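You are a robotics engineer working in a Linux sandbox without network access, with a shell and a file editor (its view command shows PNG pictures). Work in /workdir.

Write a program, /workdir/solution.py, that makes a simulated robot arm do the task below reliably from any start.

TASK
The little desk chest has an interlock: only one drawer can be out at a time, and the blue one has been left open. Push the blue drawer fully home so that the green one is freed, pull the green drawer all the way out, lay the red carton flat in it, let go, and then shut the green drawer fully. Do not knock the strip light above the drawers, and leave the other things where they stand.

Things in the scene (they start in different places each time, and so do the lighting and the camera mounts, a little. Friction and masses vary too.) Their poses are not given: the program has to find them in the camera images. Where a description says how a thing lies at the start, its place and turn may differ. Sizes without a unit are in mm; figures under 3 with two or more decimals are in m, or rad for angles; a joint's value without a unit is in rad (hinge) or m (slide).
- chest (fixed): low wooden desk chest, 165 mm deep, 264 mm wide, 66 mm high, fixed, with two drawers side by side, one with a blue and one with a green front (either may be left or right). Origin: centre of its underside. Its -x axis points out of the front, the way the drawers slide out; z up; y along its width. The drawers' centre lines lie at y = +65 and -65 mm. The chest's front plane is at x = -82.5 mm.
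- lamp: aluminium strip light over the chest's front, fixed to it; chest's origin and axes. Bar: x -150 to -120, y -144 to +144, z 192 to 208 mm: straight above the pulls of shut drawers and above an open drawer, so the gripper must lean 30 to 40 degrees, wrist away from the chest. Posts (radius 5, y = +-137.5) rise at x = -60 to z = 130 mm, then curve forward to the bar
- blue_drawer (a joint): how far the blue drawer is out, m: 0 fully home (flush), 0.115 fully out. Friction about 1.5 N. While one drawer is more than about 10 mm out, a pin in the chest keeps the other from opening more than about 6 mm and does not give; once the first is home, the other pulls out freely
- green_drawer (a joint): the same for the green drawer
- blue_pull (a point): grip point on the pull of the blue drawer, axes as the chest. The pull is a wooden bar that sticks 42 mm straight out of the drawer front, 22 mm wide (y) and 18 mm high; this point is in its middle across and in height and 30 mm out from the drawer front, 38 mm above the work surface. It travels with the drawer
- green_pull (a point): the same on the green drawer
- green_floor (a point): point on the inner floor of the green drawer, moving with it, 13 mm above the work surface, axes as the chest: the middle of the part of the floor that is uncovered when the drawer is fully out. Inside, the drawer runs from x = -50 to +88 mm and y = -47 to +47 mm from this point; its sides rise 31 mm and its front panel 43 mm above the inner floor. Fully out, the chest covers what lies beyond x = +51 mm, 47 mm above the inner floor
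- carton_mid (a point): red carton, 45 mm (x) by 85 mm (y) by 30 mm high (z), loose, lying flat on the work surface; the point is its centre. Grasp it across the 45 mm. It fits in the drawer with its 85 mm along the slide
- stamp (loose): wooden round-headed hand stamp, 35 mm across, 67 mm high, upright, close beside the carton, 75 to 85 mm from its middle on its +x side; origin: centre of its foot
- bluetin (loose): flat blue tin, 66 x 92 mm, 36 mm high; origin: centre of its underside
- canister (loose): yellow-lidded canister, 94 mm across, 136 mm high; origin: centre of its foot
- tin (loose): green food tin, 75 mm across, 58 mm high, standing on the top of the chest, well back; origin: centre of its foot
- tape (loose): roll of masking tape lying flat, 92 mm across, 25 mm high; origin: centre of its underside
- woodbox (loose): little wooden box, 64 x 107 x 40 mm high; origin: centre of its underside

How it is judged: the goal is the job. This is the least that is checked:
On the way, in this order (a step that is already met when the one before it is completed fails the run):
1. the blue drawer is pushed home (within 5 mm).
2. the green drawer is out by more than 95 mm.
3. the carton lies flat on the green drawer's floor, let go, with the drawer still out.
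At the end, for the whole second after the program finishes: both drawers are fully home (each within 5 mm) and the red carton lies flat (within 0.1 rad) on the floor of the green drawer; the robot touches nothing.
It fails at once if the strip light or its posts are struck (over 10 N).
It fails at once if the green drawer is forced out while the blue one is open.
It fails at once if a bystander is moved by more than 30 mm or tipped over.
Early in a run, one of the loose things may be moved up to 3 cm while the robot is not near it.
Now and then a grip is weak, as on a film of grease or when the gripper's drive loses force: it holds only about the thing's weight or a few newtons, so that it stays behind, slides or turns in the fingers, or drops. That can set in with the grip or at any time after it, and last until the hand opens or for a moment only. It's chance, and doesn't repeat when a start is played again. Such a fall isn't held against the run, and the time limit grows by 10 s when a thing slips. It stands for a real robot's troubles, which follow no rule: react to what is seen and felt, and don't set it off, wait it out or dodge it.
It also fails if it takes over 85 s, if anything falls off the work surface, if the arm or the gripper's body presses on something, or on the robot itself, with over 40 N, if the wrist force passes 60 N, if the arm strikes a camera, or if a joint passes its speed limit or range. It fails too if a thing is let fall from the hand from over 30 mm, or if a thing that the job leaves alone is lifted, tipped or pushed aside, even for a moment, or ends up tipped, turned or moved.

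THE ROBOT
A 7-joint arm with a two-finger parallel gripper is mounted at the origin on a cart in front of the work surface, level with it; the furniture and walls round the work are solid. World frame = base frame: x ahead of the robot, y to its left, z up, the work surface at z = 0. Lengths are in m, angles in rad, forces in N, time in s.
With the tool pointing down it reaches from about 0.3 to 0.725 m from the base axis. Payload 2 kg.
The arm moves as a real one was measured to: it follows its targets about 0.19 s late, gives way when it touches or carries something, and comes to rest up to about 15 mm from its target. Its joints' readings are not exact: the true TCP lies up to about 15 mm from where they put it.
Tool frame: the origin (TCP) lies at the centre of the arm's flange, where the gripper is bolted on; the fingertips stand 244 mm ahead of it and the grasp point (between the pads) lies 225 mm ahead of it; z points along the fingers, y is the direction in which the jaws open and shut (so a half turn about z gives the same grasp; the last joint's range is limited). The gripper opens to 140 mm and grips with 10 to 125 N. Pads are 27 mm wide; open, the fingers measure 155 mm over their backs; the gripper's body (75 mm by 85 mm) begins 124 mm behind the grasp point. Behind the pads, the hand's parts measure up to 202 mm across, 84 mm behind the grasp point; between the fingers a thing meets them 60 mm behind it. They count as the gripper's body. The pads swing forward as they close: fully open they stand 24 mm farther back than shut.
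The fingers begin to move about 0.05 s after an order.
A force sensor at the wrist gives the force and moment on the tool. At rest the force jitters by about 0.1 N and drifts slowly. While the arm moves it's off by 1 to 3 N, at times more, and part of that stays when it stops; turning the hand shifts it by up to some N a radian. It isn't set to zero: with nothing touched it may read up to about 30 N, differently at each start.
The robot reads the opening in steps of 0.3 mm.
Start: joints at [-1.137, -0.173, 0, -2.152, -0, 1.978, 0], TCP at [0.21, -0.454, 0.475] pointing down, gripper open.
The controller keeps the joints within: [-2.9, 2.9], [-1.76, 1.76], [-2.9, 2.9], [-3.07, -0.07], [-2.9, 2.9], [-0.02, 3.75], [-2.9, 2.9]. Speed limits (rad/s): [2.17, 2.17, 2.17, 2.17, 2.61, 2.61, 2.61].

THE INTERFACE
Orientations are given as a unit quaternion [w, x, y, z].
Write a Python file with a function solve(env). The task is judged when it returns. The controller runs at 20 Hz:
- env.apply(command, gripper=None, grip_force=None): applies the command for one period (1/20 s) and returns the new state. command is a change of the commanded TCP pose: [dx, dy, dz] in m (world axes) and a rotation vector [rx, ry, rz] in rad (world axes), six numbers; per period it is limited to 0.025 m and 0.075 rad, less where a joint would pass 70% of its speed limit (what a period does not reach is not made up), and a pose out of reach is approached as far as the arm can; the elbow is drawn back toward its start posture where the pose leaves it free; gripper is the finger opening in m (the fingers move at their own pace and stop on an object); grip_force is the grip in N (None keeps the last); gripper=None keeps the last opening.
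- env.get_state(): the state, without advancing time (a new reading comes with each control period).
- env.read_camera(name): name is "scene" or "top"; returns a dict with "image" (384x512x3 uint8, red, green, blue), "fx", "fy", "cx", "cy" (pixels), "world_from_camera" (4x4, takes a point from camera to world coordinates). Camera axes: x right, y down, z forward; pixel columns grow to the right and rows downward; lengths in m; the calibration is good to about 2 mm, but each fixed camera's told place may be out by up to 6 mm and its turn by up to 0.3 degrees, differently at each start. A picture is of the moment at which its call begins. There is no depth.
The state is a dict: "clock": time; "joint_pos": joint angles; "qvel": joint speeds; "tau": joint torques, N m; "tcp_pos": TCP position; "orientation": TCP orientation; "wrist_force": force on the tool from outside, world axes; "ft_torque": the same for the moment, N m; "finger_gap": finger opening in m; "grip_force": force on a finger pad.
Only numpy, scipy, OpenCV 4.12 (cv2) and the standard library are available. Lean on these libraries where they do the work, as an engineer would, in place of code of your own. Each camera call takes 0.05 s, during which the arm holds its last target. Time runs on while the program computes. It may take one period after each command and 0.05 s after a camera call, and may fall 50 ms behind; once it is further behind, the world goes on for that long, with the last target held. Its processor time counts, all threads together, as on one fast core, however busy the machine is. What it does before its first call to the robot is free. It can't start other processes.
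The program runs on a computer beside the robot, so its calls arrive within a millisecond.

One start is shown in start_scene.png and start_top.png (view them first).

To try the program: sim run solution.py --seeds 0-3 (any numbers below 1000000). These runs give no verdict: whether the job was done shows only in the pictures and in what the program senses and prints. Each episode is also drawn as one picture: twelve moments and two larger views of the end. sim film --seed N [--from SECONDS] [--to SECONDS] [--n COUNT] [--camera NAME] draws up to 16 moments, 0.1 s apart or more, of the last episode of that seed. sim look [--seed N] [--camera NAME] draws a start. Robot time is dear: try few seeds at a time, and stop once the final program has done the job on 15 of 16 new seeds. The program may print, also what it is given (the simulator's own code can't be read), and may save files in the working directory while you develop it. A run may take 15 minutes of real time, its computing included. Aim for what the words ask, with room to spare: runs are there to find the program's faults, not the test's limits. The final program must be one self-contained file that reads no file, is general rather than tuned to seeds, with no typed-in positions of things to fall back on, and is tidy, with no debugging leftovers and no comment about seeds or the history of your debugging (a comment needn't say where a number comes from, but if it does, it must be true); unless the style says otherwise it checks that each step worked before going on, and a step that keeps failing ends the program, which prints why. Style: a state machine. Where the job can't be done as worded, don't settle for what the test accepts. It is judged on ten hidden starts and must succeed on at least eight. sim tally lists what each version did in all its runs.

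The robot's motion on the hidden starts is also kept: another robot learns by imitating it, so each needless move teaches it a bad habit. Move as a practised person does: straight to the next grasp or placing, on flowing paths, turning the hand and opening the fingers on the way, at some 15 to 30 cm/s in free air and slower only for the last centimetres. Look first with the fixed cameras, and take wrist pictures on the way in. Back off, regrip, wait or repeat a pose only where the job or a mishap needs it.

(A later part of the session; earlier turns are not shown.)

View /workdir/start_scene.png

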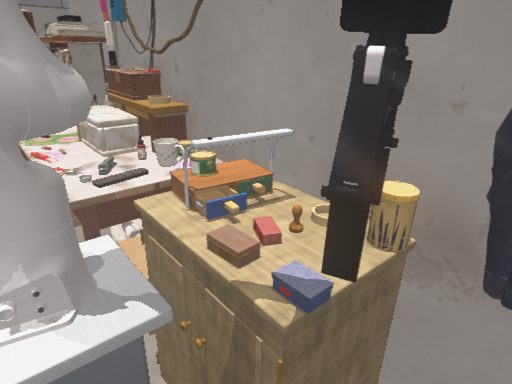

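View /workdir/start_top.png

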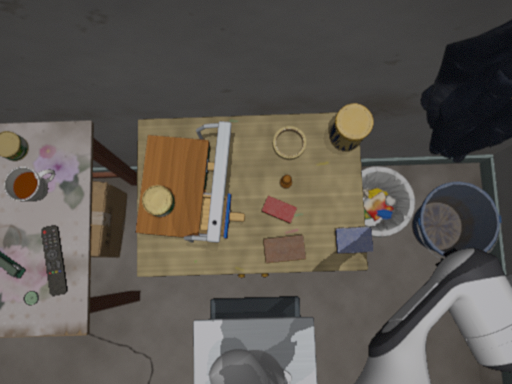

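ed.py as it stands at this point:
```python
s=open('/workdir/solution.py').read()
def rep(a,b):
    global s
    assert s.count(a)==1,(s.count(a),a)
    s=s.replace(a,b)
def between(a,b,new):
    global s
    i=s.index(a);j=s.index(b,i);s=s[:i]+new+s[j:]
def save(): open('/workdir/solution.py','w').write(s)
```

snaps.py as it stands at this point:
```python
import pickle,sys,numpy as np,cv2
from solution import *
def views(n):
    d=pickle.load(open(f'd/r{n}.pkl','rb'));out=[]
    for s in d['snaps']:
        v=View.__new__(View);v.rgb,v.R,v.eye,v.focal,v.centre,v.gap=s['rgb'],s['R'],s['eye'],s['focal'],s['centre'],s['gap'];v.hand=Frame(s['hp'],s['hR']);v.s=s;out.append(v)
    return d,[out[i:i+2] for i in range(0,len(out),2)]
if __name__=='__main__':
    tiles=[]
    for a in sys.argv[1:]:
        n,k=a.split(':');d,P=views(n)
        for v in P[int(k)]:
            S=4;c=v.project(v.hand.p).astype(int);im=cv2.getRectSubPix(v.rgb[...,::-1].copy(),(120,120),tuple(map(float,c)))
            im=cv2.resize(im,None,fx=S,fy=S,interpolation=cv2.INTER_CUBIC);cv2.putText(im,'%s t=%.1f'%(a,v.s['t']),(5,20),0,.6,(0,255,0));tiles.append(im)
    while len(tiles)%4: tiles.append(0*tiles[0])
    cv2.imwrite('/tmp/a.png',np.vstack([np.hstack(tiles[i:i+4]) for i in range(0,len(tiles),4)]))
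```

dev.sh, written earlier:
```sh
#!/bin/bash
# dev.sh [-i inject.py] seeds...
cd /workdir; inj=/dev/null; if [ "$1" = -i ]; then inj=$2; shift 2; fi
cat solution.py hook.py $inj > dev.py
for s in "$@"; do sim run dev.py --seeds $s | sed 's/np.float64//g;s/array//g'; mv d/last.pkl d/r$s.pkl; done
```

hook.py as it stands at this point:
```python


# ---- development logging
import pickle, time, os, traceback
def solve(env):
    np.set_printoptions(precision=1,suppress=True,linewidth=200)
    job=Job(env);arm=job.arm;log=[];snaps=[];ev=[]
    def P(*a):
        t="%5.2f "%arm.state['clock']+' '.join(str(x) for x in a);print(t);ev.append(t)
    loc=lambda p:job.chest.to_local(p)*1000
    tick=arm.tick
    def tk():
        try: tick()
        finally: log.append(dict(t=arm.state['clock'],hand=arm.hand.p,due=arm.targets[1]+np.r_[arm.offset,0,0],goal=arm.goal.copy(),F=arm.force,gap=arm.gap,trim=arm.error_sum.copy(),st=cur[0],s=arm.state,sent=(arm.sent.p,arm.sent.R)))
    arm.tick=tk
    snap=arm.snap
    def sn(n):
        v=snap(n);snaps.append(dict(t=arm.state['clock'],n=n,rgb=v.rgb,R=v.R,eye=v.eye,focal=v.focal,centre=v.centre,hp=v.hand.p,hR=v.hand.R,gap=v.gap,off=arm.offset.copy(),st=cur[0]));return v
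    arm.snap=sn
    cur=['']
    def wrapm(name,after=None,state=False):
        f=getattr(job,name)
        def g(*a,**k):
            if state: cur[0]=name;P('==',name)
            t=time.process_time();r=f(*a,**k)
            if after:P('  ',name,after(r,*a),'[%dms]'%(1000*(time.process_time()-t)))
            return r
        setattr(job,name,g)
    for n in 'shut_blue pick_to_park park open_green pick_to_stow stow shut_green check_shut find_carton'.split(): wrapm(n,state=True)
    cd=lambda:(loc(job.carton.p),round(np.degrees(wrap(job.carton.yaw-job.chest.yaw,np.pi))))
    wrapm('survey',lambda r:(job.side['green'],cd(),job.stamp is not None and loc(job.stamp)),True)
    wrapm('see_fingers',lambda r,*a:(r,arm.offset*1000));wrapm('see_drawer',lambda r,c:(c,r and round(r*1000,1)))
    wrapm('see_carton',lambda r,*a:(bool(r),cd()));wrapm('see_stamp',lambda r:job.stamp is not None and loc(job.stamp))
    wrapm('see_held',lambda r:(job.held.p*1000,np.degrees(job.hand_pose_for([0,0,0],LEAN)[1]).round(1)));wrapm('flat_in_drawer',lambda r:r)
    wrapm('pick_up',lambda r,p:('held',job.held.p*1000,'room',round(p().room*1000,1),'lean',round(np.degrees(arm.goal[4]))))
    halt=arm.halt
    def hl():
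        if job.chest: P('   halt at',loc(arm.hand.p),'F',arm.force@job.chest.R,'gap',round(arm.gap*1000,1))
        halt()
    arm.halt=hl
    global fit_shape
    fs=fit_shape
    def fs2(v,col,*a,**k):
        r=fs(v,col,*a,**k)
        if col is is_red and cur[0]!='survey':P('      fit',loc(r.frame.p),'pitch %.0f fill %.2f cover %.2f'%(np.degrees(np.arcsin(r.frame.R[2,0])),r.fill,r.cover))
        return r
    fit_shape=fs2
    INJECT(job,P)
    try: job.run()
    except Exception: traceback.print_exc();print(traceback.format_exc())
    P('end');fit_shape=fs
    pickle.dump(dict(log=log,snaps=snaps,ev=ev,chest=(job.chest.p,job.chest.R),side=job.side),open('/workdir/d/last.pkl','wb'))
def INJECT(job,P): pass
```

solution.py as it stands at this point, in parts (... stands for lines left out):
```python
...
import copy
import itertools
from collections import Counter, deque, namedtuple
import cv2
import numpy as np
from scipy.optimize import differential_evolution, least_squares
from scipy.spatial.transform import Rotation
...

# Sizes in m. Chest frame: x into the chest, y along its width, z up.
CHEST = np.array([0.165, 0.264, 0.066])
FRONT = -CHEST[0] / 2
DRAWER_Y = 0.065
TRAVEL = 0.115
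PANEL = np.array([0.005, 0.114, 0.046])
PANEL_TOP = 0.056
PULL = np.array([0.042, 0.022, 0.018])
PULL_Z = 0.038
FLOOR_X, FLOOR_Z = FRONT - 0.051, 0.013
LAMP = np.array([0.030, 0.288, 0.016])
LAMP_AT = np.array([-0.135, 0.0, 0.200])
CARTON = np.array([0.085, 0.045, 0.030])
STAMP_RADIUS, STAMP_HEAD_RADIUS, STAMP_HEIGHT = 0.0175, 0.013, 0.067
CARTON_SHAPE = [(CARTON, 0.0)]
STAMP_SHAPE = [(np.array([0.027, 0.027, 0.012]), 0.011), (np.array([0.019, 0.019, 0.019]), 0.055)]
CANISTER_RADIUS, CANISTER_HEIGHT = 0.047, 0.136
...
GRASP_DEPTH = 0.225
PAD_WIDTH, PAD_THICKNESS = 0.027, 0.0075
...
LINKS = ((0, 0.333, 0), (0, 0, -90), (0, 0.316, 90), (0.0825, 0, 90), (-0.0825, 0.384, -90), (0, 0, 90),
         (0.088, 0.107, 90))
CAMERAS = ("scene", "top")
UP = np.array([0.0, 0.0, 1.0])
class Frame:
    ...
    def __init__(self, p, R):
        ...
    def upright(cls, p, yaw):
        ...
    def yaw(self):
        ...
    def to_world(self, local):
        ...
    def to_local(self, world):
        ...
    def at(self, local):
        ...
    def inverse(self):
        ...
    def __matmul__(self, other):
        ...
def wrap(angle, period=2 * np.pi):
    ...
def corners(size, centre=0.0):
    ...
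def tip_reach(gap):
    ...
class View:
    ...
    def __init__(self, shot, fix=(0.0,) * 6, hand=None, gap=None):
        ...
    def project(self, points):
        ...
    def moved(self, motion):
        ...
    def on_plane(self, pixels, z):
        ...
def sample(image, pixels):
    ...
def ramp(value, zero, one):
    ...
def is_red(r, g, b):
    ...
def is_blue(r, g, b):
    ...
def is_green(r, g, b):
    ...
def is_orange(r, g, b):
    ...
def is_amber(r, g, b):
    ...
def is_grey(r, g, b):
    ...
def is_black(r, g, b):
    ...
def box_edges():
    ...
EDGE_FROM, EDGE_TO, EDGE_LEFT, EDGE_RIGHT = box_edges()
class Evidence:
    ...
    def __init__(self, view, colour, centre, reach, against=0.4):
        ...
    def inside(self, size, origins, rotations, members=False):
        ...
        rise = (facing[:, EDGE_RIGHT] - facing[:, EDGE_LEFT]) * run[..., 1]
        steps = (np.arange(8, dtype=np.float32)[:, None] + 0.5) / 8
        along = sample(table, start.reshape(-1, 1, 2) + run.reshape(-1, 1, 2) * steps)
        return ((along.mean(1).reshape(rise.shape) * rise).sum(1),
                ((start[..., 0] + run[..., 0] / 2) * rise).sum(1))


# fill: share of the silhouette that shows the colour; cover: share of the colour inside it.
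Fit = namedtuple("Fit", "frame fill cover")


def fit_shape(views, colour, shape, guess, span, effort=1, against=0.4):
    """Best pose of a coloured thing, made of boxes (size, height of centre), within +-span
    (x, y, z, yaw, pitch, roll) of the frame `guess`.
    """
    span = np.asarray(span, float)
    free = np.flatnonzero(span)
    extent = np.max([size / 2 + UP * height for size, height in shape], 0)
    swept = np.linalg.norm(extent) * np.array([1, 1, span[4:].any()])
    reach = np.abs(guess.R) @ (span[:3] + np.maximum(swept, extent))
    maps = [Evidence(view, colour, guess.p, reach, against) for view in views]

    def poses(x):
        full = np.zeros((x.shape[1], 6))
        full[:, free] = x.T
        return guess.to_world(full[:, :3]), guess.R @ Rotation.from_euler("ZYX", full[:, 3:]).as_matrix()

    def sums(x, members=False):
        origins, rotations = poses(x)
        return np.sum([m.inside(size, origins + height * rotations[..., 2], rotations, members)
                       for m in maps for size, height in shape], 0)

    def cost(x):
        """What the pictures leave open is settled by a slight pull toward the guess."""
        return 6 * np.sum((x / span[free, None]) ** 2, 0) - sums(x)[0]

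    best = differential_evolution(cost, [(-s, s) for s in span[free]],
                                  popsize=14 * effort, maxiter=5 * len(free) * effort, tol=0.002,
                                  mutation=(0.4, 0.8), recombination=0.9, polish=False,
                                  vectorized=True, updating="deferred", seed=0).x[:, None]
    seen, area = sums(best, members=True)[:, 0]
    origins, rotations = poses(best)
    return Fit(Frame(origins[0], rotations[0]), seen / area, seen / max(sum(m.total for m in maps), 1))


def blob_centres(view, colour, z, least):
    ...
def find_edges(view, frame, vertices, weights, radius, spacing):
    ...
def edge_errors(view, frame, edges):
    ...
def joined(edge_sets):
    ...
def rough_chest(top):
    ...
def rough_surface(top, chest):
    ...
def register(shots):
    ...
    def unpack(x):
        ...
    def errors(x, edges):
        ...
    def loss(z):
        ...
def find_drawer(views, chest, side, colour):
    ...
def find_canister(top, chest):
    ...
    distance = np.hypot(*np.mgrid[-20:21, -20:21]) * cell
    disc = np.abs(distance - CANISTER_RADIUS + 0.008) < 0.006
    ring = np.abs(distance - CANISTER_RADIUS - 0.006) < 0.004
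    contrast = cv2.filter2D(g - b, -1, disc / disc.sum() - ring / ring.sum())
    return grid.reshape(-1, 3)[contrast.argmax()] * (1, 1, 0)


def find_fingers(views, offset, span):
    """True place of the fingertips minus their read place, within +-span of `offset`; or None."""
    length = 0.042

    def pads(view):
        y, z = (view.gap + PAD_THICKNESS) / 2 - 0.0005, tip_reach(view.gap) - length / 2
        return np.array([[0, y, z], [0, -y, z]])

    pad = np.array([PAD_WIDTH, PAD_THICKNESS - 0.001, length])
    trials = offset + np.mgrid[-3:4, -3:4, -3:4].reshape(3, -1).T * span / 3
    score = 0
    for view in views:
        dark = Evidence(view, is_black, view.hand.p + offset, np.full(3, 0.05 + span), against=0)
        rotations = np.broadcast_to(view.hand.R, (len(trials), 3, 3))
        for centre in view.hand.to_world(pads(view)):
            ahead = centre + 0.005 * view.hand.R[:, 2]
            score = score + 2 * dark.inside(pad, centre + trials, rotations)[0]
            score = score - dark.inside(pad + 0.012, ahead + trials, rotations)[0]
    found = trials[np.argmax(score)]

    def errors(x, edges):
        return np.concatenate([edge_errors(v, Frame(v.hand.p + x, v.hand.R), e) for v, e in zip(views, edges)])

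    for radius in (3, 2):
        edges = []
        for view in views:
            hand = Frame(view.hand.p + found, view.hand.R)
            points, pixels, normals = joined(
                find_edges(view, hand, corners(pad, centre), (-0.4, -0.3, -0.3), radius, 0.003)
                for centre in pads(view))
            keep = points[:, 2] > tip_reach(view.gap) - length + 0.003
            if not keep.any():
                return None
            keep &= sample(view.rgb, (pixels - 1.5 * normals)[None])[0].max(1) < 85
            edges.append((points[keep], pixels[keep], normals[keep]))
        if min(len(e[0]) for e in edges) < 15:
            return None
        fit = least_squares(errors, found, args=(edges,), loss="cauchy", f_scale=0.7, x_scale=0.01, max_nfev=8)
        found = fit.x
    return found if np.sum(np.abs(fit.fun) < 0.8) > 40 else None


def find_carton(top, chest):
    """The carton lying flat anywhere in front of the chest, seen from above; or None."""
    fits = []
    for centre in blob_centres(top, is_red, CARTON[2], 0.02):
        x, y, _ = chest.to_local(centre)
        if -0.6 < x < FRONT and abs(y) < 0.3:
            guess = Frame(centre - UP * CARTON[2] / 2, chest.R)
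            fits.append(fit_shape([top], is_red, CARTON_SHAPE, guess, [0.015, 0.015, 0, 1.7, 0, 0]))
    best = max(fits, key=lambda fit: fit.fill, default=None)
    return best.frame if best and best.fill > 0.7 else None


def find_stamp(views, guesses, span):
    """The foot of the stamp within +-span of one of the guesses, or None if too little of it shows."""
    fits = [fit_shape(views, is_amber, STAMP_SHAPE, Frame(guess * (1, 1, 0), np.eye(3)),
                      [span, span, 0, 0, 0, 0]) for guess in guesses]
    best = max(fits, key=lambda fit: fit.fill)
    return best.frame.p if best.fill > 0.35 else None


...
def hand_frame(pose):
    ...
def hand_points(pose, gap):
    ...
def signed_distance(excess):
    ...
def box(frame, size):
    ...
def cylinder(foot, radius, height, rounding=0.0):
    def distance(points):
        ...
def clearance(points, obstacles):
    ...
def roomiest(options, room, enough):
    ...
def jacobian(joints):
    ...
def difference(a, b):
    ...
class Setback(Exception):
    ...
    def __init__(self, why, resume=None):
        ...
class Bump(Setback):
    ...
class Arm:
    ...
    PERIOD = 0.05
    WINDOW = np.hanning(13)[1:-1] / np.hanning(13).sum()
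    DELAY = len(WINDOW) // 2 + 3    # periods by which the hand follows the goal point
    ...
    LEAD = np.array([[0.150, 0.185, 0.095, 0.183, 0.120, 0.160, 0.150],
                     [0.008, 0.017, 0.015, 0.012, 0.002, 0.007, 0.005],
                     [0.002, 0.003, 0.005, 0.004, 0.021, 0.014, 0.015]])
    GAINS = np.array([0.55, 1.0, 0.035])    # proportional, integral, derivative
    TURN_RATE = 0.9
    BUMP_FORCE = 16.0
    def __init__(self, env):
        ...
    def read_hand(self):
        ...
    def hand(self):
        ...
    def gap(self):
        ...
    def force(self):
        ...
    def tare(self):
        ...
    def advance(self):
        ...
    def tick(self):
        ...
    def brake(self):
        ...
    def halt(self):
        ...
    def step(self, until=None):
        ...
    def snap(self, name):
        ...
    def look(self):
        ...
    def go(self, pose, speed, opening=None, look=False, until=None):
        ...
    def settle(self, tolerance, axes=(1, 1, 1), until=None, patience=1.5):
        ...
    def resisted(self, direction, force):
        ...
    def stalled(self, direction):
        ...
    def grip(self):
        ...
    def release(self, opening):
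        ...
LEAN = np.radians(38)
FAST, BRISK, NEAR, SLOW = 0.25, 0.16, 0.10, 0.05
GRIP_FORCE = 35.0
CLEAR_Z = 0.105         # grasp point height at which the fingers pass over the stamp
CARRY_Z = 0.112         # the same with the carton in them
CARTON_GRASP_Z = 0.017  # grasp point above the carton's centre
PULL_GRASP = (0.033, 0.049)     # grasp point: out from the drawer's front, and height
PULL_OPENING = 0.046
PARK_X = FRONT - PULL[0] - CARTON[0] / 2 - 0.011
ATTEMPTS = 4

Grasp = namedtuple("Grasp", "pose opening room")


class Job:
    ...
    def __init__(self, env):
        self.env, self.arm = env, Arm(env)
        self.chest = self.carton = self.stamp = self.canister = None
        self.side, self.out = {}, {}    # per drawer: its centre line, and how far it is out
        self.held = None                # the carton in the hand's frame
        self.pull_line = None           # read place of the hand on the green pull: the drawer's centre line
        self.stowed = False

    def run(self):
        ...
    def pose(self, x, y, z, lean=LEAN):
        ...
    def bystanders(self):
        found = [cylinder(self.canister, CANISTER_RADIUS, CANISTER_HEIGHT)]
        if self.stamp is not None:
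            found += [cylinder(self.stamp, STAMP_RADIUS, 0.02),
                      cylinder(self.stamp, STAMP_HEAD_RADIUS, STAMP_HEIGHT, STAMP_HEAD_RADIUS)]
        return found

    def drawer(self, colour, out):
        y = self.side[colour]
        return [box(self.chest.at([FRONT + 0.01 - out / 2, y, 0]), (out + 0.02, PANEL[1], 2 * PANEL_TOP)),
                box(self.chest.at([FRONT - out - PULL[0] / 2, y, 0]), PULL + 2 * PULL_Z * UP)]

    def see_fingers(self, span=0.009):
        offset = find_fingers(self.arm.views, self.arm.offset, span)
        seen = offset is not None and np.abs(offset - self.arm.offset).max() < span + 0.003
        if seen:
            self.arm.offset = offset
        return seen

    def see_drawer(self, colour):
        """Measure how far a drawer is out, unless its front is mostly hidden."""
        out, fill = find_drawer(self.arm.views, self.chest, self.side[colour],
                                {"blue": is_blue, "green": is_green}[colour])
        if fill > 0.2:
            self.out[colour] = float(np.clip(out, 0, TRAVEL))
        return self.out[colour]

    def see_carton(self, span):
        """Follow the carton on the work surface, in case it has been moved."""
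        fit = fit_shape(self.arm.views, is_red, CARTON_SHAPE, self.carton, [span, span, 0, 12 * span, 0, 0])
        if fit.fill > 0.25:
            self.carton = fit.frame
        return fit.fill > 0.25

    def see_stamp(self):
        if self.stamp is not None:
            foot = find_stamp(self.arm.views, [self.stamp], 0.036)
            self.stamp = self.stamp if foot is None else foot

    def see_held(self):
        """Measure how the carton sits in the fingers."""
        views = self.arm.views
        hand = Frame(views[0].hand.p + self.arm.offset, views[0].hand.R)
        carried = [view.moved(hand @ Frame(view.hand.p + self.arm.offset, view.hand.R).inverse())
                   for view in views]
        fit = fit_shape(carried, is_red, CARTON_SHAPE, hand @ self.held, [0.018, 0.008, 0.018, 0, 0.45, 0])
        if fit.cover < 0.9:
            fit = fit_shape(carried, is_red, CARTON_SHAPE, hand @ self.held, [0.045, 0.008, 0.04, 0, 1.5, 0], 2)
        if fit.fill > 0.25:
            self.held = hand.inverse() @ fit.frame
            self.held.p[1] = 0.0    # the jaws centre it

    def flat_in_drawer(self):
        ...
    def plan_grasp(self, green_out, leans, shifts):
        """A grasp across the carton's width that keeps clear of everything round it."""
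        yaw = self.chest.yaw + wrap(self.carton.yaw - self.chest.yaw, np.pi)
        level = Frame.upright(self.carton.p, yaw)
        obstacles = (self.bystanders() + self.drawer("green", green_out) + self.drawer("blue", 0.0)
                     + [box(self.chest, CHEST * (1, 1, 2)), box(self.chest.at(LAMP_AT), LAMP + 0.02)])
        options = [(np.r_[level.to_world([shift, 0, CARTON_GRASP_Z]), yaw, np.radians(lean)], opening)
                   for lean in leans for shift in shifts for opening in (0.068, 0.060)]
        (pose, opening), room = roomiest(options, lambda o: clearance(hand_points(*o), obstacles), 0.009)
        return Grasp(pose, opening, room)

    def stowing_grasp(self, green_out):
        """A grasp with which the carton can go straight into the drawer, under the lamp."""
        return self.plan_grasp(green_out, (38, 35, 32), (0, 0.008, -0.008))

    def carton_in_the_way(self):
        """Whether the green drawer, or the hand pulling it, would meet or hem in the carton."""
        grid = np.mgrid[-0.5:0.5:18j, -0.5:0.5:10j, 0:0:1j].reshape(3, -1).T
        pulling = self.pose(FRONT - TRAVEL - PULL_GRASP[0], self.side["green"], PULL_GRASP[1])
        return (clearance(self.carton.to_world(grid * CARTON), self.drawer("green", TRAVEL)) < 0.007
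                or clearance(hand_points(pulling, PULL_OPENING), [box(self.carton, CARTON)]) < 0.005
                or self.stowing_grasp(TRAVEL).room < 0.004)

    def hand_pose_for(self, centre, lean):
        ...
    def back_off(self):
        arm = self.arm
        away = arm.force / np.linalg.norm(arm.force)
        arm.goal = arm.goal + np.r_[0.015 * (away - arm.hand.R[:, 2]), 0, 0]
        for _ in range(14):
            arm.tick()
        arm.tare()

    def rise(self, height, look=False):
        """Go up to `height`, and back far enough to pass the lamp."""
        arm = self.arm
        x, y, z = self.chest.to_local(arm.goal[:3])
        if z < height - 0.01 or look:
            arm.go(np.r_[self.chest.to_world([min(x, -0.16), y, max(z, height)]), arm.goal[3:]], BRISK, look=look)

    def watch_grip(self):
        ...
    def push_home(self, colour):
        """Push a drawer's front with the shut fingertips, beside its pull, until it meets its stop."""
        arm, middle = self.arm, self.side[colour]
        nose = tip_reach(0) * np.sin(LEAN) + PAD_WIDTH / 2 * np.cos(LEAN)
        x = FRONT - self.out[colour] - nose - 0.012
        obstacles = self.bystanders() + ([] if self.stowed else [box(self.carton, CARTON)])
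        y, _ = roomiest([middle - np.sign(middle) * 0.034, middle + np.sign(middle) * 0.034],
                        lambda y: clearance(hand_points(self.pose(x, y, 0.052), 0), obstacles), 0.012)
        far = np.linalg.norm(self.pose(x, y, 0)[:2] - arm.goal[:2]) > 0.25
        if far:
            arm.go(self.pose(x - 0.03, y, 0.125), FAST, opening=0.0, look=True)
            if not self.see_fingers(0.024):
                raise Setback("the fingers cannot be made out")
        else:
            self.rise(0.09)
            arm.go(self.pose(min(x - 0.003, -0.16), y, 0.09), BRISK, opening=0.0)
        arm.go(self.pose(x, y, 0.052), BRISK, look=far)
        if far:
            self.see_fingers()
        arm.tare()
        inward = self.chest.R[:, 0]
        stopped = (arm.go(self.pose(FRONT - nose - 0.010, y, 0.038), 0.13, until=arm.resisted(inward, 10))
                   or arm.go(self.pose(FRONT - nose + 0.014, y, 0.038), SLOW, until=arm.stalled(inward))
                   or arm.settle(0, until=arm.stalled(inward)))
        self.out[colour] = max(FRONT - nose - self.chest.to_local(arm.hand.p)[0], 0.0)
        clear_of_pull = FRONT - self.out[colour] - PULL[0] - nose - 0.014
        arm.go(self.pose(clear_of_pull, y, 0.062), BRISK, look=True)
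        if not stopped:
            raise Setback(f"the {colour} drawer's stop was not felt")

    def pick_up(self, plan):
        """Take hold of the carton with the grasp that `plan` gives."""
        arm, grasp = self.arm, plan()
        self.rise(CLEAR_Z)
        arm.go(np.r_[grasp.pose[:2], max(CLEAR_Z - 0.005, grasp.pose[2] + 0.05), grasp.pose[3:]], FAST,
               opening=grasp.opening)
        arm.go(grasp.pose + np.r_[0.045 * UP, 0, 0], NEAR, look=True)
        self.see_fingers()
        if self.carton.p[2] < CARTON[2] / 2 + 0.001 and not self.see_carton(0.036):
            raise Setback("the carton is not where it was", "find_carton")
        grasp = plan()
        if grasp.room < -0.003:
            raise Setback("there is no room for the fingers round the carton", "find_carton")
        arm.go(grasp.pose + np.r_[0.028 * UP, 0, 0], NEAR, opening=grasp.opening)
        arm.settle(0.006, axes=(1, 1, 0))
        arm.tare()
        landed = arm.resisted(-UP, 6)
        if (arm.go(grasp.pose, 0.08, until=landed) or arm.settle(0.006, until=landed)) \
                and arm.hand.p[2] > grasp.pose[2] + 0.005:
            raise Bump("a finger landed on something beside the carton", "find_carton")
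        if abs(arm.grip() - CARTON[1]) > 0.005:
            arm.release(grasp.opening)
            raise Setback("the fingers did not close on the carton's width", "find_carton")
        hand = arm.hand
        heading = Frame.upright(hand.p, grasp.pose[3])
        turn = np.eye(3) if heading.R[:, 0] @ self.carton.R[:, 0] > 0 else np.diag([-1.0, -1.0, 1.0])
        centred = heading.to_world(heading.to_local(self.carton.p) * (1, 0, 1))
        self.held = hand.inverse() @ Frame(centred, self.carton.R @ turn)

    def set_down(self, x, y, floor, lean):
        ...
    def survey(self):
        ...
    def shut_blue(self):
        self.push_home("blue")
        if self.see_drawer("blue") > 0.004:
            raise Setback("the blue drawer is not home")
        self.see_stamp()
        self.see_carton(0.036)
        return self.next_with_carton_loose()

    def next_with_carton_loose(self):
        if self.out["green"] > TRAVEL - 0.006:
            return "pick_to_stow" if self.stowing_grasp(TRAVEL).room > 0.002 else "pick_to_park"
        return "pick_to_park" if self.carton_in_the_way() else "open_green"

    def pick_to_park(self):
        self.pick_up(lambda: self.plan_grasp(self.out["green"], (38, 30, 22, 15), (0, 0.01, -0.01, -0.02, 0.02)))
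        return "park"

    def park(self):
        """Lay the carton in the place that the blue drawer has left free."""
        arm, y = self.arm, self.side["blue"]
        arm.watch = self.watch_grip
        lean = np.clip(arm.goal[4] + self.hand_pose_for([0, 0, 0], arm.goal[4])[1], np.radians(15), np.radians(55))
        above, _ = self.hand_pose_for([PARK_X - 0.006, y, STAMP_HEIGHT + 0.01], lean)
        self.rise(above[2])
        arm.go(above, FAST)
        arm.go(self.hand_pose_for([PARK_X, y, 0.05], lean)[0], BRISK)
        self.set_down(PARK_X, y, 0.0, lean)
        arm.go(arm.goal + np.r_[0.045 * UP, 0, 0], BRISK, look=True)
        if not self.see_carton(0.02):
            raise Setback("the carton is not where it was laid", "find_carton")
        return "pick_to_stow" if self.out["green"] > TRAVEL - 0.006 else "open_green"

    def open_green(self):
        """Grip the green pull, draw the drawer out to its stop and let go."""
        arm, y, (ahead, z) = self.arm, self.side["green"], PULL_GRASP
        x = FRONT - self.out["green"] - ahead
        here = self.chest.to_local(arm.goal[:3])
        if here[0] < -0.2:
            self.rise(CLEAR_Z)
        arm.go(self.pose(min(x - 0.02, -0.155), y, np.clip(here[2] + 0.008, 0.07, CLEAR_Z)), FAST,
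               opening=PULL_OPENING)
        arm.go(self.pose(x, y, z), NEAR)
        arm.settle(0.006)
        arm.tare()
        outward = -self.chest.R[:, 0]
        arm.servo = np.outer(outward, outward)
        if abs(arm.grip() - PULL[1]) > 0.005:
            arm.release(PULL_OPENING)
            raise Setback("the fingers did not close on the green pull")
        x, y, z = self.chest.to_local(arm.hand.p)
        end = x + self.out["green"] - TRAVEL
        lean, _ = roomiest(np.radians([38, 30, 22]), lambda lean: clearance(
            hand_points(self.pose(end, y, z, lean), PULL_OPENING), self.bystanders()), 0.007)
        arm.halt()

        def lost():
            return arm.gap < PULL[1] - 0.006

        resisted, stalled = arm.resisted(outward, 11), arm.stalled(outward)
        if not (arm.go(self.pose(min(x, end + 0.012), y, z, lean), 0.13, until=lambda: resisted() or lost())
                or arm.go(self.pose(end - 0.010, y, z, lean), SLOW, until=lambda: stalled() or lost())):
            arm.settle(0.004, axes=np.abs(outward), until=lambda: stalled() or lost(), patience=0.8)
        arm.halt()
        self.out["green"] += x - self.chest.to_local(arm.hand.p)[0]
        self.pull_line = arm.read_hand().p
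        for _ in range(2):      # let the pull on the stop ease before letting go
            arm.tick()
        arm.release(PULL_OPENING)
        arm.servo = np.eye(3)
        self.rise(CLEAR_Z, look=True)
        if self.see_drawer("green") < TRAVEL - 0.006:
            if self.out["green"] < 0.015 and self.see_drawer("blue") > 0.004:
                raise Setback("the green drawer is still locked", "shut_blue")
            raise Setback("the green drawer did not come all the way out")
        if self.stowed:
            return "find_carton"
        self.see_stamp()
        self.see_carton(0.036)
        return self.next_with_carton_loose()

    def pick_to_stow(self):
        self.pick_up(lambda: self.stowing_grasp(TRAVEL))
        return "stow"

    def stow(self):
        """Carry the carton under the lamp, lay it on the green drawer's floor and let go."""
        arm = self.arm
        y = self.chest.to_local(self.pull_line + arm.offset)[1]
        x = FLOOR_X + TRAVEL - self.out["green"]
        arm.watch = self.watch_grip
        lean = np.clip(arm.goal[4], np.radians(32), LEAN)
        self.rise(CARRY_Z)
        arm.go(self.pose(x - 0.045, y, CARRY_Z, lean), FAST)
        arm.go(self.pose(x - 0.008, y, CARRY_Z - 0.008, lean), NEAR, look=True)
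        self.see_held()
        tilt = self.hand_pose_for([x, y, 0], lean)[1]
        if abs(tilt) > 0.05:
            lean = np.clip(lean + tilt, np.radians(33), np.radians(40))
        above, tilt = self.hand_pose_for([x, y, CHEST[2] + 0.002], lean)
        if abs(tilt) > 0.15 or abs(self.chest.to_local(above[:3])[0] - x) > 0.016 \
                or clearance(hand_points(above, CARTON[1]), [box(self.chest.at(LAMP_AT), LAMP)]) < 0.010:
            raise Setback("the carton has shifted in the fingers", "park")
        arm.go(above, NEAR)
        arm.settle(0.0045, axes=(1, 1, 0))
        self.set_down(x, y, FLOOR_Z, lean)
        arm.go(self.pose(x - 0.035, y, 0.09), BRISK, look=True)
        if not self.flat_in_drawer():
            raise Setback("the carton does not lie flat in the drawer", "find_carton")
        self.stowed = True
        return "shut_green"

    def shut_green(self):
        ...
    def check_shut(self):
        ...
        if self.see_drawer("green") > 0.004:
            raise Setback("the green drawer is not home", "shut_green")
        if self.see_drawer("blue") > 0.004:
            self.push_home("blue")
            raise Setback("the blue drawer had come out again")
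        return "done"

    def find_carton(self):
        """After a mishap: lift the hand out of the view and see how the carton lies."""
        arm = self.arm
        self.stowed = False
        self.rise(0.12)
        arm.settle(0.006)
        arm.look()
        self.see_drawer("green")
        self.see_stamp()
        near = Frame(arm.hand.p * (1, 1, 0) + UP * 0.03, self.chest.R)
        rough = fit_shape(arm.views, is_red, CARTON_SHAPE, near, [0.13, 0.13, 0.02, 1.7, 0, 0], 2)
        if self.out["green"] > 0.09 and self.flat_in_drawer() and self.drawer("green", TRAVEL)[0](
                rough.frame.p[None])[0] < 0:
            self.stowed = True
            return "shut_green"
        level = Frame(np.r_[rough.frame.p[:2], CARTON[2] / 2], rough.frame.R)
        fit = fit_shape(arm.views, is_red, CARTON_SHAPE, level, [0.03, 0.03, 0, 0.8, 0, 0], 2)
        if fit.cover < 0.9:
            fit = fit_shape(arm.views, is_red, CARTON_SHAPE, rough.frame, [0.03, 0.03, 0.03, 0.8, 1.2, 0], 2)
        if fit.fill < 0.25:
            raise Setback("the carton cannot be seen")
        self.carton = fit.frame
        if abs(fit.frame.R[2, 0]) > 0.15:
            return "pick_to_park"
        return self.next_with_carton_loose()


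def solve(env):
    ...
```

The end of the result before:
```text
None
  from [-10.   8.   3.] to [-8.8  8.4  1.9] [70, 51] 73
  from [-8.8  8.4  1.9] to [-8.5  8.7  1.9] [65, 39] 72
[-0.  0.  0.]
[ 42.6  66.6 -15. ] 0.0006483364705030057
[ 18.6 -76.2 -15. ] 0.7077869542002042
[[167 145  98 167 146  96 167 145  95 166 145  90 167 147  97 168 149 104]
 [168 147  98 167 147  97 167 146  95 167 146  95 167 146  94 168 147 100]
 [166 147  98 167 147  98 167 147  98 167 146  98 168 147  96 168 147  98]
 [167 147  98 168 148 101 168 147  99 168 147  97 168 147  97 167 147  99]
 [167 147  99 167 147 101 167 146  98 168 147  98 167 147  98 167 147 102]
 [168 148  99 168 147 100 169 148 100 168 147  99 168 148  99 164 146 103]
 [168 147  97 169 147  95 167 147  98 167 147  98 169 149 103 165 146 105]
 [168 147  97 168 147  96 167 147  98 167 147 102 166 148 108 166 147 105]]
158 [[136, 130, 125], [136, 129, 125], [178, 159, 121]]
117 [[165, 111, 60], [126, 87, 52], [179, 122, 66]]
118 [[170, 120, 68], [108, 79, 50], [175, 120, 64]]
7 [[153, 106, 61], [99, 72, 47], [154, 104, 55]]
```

```bash
cd /workdir; export OPENBLAS_NUM_THREADS=1; python3 - <<'E'
from ed import *
between("def find_fingers","def find_carton",'''def pad_boxes(gap):
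    """Size and centres, in the hand's frame, of the fingers' ends; one box if they are shut."""
    length, thickness = 0.042, PAD_THICKNESS - 0.001
    z = tip_reach(gap) - length / 2
    if gap < 0.004:
        return np.array([PAD_WIDTH, gap + 2 * thickness, length]), np.array([[0, 0, z]])
    y = (gap + thickness) / 2
    return np.array([PAD_WIDTH, thickness, length]), np.array([[0, y, z], [0, -y, z]])


def rough_fingers(views, offset, span):
    """The offset at which the fingers' ends are dark in both views and their surroundings are not."""
    cell = 0.003
    count = int(1.8 * span / cell) + 1
    across, down = np.meshgrid(*[np.arange(-count, count + 1) * cell] * 2)
    trials = np.mgrid[-8:9, -8:9, -8:9].reshape(3, -1).T * span / 8
    score = 0
    for view in views:
        hand = Frame(view.hand.p + offset, view.hand.R)
        dark = Evidence(view, is_black, hand.p, np.full(3, 0.05 + span), against=0)
        shifts = np.column_stack([across.ravel(), down.ravel()]) @ view.R[:, :2].T
        rotations = np.broadcast_to(hand.R, (len(shifts), 3, 3))
        size, centres = pad_boxes(view.gap)
        match = sum(2 * dark.inside(size, centre + shifts, rotations)[0]
                    - dark.inside(size + 0.012, centre + 0.006 * hand.R[:, 2] + shifts, rotations)[0]
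                    for centre in hand.to_world(centres))
        pixel = view.project(hand.p)
        cells = (view.project(hand.p + trials) - pixel) / (view.project(hand.p + cell * view.R[:, 0]) - pixel)[0]
        score = score + sample(match.reshape(across.shape).astype(np.float32), count + cells[None])[0]
    return offset + trials[np.argmax(score)]


def find_fingers(views, offset, span):
    """True place of the fingertips minus their read place, within +-span of `offset`; or None."""
    def errors(x, edges):
        return np.concatenate([edge_errors(v, Frame(v.hand.p + x, v.hand.R), e) for v, e in zip(views, edges)])

    found = rough_fingers(views, offset, span)
    for radius in (3, 2):
        edges = []
        for view in views:
            hand, (size, centres) = Frame(view.hand.p + found, view.hand.R), pad_boxes(view.gap)
            points, pixels, normals = joined(
                find_edges(view, hand, corners(size, centre), (-0.4, -0.3, -0.3), radius, 0.003)
                for centre in centres)
            keep = points[:, 2] > tip_reach(view.gap) - size[2] + 0.003
            if keep.any():
                keep &= sample(view.rgb, (pixels - 1.5 * normals)[None])[0].max(1) < 85
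            if keep.sum() < 12:
                return None
            edges.append((points[keep], pixels[keep], normals[keep]))
        fit = least_squares(errors, found, args=(edges,), loss="cauchy", f_scale=0.7, x_scale=0.01, max_nfev=8)
        found = fit.x
    good = np.sum(np.abs(fit.fun) < 0.8) > 35 and np.abs(found - offset).max() < span + 0.003
    return found if good else None


''')
rep('''    def sums(x, members=False):
        origins, rotations = poses(x)
        return np.sum([m.inside(size, origins + height * rotations[..., 2], rotations, members)
                       for m in maps for size, height in shape], 0)
''','''    def sums(x, members=False):
        origins, rotations = poses(x)
        return np.sum([[m.inside(size, origins + height * rotations[..., 2], rotations, members)
                        for size, height in shape] for m in maps], 1).swapaxes(0, 1)
''')
rep("- sums(x)[0]\n","- sums(x)[0].sum(0)\n")
rep("sums(best, members=True)[:, 0]","sums(best, members=True)[..., 0]")
rep("seen / area, seen / max(sum(m.total for m in maps), 1))","np.max(seen / area),\n               seen.sum() / max(sum(m.total for m in maps), 1))")
rep("# fill: share of the silhouette that shows the colour; cover: share of the colour inside it.","# fill: share of the silhouette that shows the colour, in the better view;\n# cover: share of all that colour round about that lies inside the silhouettes.")
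rep("best.fill > 0.35","best.fill > 0.45")
s_=open('solution.py').read()
between("    def drawer(self","    def see_drawer",'''    def drawer(self, colour, out):
        """The floor, sides, front and pull of a drawer; the space under them counts as solid."""
        y, length = self.side[colour], out + 0.01
        parts = [((length, PANEL[1], FLOOR_Z), (length / 2, 0)), ((0.014, PANEL[1], PANEL_TOP), (0.007, 0)),
                 ((length, 0.008, SIDE_TOP), (length / 2, 0.051)), ((length, 0.008, SIDE_TOP), (length / 2, -0.051)),
                 ((PULL[0], PULL[1], PULL_Z + PULL[2] / 2), (-PULL[0] / 2, 0))]
        return [box(self.chest.at([FRONT - out + dx, y + dy, 0]), np.multiply(size, (1, 1, 2)))
                for size, (dx, dy) in parts]

    def lamp(self):
        """The lamp's bar, with a margin of 10 mm round it."""
        return [box(self.chest.at(LAMP_AT), LAMP + 0.02)]

    def see_fingers(self):
        offset = find_fingers(self.arm.views, self.arm.offset, 0.009 if self.fingers_seen else 0.028)
        if offset is not None:
            self.arm.offset, self.fingers_seen = offset, True

''')
rep("PANEL_TOP = 0.056","PANEL_TOP, SIDE_TOP = 0.056, 0.044")
rep("        self.stowed = False\n\n    def run","        self.fingers_seen = self.stowed = False\n\n    def run")
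rep('''        if fit.fill > 0.25:
            self.carton = fit.frame
        return fit.fill > 0.25
''','''        if fit.fill > 0.4:
            self.carton = fit.frame
        return fit.fill > 0.4
''')
between("    def see_stamp","    def see_held",'''    def see_bystanders(self):
        """Follow the stamp and the canister, in case one has been moved; keep what is hidden."""
        if self.stamp is not None:
            foot = find_stamp(self.arm.views, [self.stamp], 0.036)
            self.stamp = self.stamp if foot is None else foot
        foot = find_canister(self.arm.views[1], self.chest)
        if np.linalg.norm(foot - self.canister) < 0.036:
            self.canister = foot

''')
import ed; ed.s=ed.s.replace("see_stamp()","see_bystanders()").replace("fit.fill > 0.25","fit.fill > 0.4").replace("fit.fill < 0.25","fit.fill < 0.35")
rep("+ [box(self.chest, CHEST * (1, 1, 2)), box(self.chest.at(LAMP_AT), LAMP + 0.02)])","+ self.lamp() + [box(self.chest, CHEST * (1, 1, 2))])")
rep("[box(self.chest.at(LAMP_AT), LAMP)]) < 0.010","self.lamp()) < 0")
rep("PULL_OPENING = 0.046","PULL_OPENING, PULL_RELEASE = 0.046, 0.035")
rep("hand_points(pulling, PULL_OPENING)","hand_points(pulling, PULL_RELEASE)")
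between("        far = np.linalg.norm","        arm.tare()\n        inward",'''        first = not self.fingers_seen
        if first:
            arm.go(self.pose(x - 0.03, y, 0.125), FAST, opening=0.0, look=True)
            self.see_fingers()
            if not self.fingers_seen:
                raise Setback("the fingers cannot be made out")
        else:
            self.rise(0.09)
            arm.go(self.pose(min(x - 0.003, -0.16), y, 0.09), BRISK, opening=0.0)
        arm.go(self.pose(x, y, 0.052), BRISK, look=first)
        if first:
            self.see_fingers()
''')
between("    def park(self):","    def pick_to_stow",'''    def park(self):
        """Lay the carton in the place that the blue drawer has left free."""
        if self.held is None:
            return "find_carton"
        arm, y = self.arm, self.side["blue"]
        arm.watch = self.watch_grip
        tilt = self.hand_pose_for([0, 0, 0], arm.goal[4])[1]
        lean = np.clip(arm.goal[4] + tilt, np.radians(15), np.radians(55))

        def over(x, height):
            return self.hand_pose_for([x, y, height], lean)[0]

        height = STAMP_HEIGHT + 0.01
        x, _ = roomiest(PARK_X - np.array([0, 0.01, 0.02, 0.03]), lambda x: min(
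            clearance(hand_points(over(x, z), CARTON[1]), self.lamp()) for z in (0, height / 2, height)), 0.008)
        self.rise(over(x, height)[2])
        arm.go(over(x - 0.006, height), FAST)
        arm.go(over(x, 0.05), BRISK)
        self.set_down(x, y, 0.0, lean)
        arm.go(arm.goal + np.r_[0.045 * UP, 0, 0], BRISK, look=True)
        if not self.see_carton(0.02):
            raise Setback("the carton is not where it was laid", "find_carton")
        return "pick_to_stow" if self.out["green"] > TRAVEL - 0.006 else "open_green"

    def open_green(self):
        """Grip the green pull, draw the drawer out to its stop and let go."""
        arm, y, (ahead, z) = self.arm, self.side["green"], PULL_GRASP
        x = FRONT - self.out["green"] - ahead
        here = self.chest.to_local(arm.goal[:3])
        if here[0] < -0.2:
            self.rise(CLEAR_Z)
        grasp = self.pull_pose(x, y, z, PULL_OPENING)
        arm.go(self.pose(min(x - 0.02, -0.155), y, np.clip(here[2] + 0.008, 0.07, CLEAR_Z), grasp[4]), FAST,
               opening=PULL_OPENING)
        arm.go(grasp, NEAR)
        arm.settle(0.006)
        arm.tare()
        arm.servo = np.outer(self.chest.R[:, 0], self.chest.R[:, 0])
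        try:
            gripped = abs(arm.grip() - PULL[1]) < 0.005
            if gripped:
                self.draw_out()
        finally:
            arm.release(PULL_RELEASE)
            arm.servo = np.eye(3)
        self.rise(CLEAR_Z, look=True)
        if self.see_drawer("green") < TRAVEL - 0.006:
            if not gripped:
                raise Setback("the fingers did not close on the green pull")
            if self.out["green"] < 0.015 and self.see_drawer("blue") > 0.004:
                raise Setback("the green drawer is still locked", "shut_blue")
            raise Setback("the green drawer did not come all the way out")
        if self.stowed:
            return "find_carton"
        self.see_bystanders()
        self.see_carton(0.036)
        return self.next_with_carton_loose()

''')
rep('''    def pick_up(self, plan):''','''    def draw_out(self):
        """With the green pull in the fingers, pull until the drawer meets its stop or gets away."""
        arm, outward = self.arm, -self.chest.R[:, 0]
        arm.halt()
        self.pull_line = arm.read_hand().p
        x, y, z = self.chest.to_local(arm.hand.p)
        end = x + self.out["green"] - TRAVEL
        lean = self.pull_pose(end, y, z, PULL_RELEASE)[4]

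        def or_lost(condition):
            return lambda: condition() or arm.gap < PULL[1] - 0.006

        stop = or_lost(arm.stalled(outward))
        if not (arm.go(self.pose(min(x, end + 0.012), y, z, lean), 0.13, until=or_lost(arm.resisted(outward, 11)))
                or arm.go(self.pose(end - 0.010, y, z, lean), SLOW, until=stop)):
            arm.settle(0.004, axes=np.abs(outward), until=stop, patience=0.8)
        arm.halt()
        self.out["green"] += x - self.chest.to_local(arm.hand.p)[0]
        if arm.gap > PULL[1] - 0.006:
            self.pull_line = arm.read_hand().p
        for _ in range(2):      # lets the strain ease, so that the hand does not spring back
            arm.tick()

    def pick_up(self, plan):''')
rep('''    def carton_in_the_way(self):''','''    def pull_pose(self, x, y, z, opening):
        """The hand on a pull; more upright where the lamp allows it and something stands close behind."""
        return roomiest([self.pose(x, y, z, lean) for lean in (LEAN, np.radians(30), np.radians(22))],
                        lambda pose: clearance(hand_points(pose, opening), self.bystanders() + self.lamp()),
                        0.007)[0]

    def carton_in_the_way(self):''')
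rep('''        arm = self.arm
        y = self.chest.to_local(self.pull_line''','''        if self.held is None:
            return "find_carton"
        arm = self.arm
        y = self.chest.to_local(self.pull_line''')
rep('''        if self.out["green"] > 0.09 and self.flat_in_drawer() and self.drawer("green", TRAVEL)[0](
                rough.frame.p[None])[0] < 0:
''','''        x, y, _ = self.chest.to_local(rough.frame.p)
        if x > FRONT - self.out["green"] and abs(y - self.side["green"]) < PANEL[1] / 2 and self.flat_in_drawer():
''')
save()
E
sed -i "s/wrapm('see_stamp',lambda r:job.stamp is not None and loc(job.stamp))/wrapm('see_bystanders',lambda r:(job.stamp is not None and loc(job.stamp),loc(job.canister)))/; s/job.stamp is not None and loc(job.stamp)),True)/job.stamp is not None and loc(job.stamp),loc(job.canister)),True)/; s/(r,arm.offset\*1000)/(job.fingers_seen,arm.offset*1000)/" hook.py
cat > t11.py <<'E'
from snaps import *
import time
np.set_printoptions(precision=1,suppress=True,linewidth=200)
rng=np.random.default_rng(0)
for n in (1,7,117,118,158):
    d,P=views(n)
    for k,p in enumerate(P):
        if p[0].s['st'] not in('shut_blue','pick_to_stow','pick_to_park') or p[0].hand.p[2]<.06: continue
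        t=time.time();r=[find_fingers(p,np.array([-.006,.008,.003])+rng.uniform(-.022,.022,3),.028) for _ in range(6)];t=(time.time()-t)/6
        g=np.array([a for a in r if a is not None])*1000;print(n,k,p[0].s['st'],len(g),len(g) and (np.median(g,0),np.ptp(g,axis=0)),int(t*1000))
E
python3 t11.py
```

```text
1 0 shut_blue 6 (array([-4.1,  8.8,  2.9]), array([0., 0., 0.])) 79
1 3 pick_to_stow 6 (array([-2.6,  7.3,  4.8]), array([0., 0., 0.])) 104
7 0 shut_blue 6 (array([-5.5,  8.9,  2.7]), array([0.1, 0.2, 0.1])) 55
7 1 shut_blue 6 (array([-5.9,  8.3,  4.1]), array([0.1, 0.1, 0. ])) 56
7 3 pick_to_park 6 (array([-4.7,  7.5,  4. ]), array([0., 0., 0.])) 98
7 6 pick_to_stow 6 (array([-5.4,  7.5,  4. ]), array([0. , 0. , 0.1])) 100
7 8 pick_to_stow 6 (array([-6.4,  7.3,  4.3]), array([0. , 0.1, 0. ])) 57
117 0 shut_blue 6 (array([-6.1,  6.2,  2.8]), array([0., 0., 0.])) 45
117 1 shut_blue 6 (array([-7. ,  5.9,  4. ]), array([0., 0., 0.])) 47
117 4 pick_to_stow 6 (array([-5.6,  4.3,  4.5]), array([0., 0., 0.])) 77
118 0 shut_blue 6 (array([-8.5,  8.6,  2. ]), array([0., 0., 0.])) 53
118 2 pick_to_park 6 (array([-10. ,   7.7,   4.1]), array([0.1, 0. , 0.1])) 87
118 5 pick_to_stow 6 (array([-10.8,   8.3,   2.6]), array([0.1, 0.1, 0. ])) 91
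158 0 shut_blue 6 (array([-7.9,  6.6,  2.5]), array([0.2, 0.2, 0.1])) 44
158 1 shut_blue 6 (array([-8. ,  7.1,  4. ]), array([0., 0., 0.])) 48
158 3 pick_to_park 6 (array([-9.4,  7.4,  2.2]), array([0. , 0.1, 0. ])) 71
158 6 pick_to_stow 6 (array([-8. ,  6.6,  3.9]), array([0. , 0. , 0.1])) 67
```

```bash
cd /workdir; cat > mkinj.sh <<'E'
cat > inj.py <<F
def INJECT(job,P):
    env=job.env;arm=job.arm;st={'k':None}
    class E:
        get_state=env.get_state;read_camera=env.read_camera
        def apply(self,c,gripper=None,grip_force=None):
            if job.chest is not None and st['k'] is None:
                x,y,z=job.chest.to_local(arm.hand.p)
                if $1: st['k']=0;P('INJECT at',np.array([x,y,z])*1000)
            if st['k'] is not None and st['k']<=4:
                gripper=arm.gap+.004 if st['k']==0 else (0.0 if st['k']==4 else None);st['k']+=1
            return env.apply(c,gripper=gripper,grip_force=grip_force)
    arm.env=E()
F
E
bash mkinj.sh "job.held is not None and x>-0.20 and z>.09"; ./dev.sh -i inj.py 0 | sed -n '1,2p;/INJECT/,$p';  bash mkinj.sh "job.held is not None and x>-0.165 and z>.09"; ./dev.sh -i inj.py 6 | sed -n '1,2p;/INJECT/,$p'; bash mkinj.sh "job.held is not None and x>-0.26 and z>.09"; ./dev.sh -i inj.py 3 | sed -n '1,2p;/INJECT/,$p'
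```

```text
seed 0: ran (3.46 s, 0.11 s of it while the program computed)
  peaks (forces smoothed over 0.04 s; joint_speed as a share of its limit): {'wrist_N': 1.66, 'joint_speed': 0.24}
seed 6: ran (3.44 s, 0.09 s of it while the program computed)
  peaks (forces smoothed over 0.04 s; joint_speed as a share of its limit): {'wrist_N': 1.71, 'joint_speed': 0.22}
seed 3: ran (3.28 s, 0.07 s of it while the program computed)
  peaks (forces smoothed over 0.04 s; joint_speed as a share of its limit): {'wrist_N': 1.69, 'joint_speed': 0.22}
```

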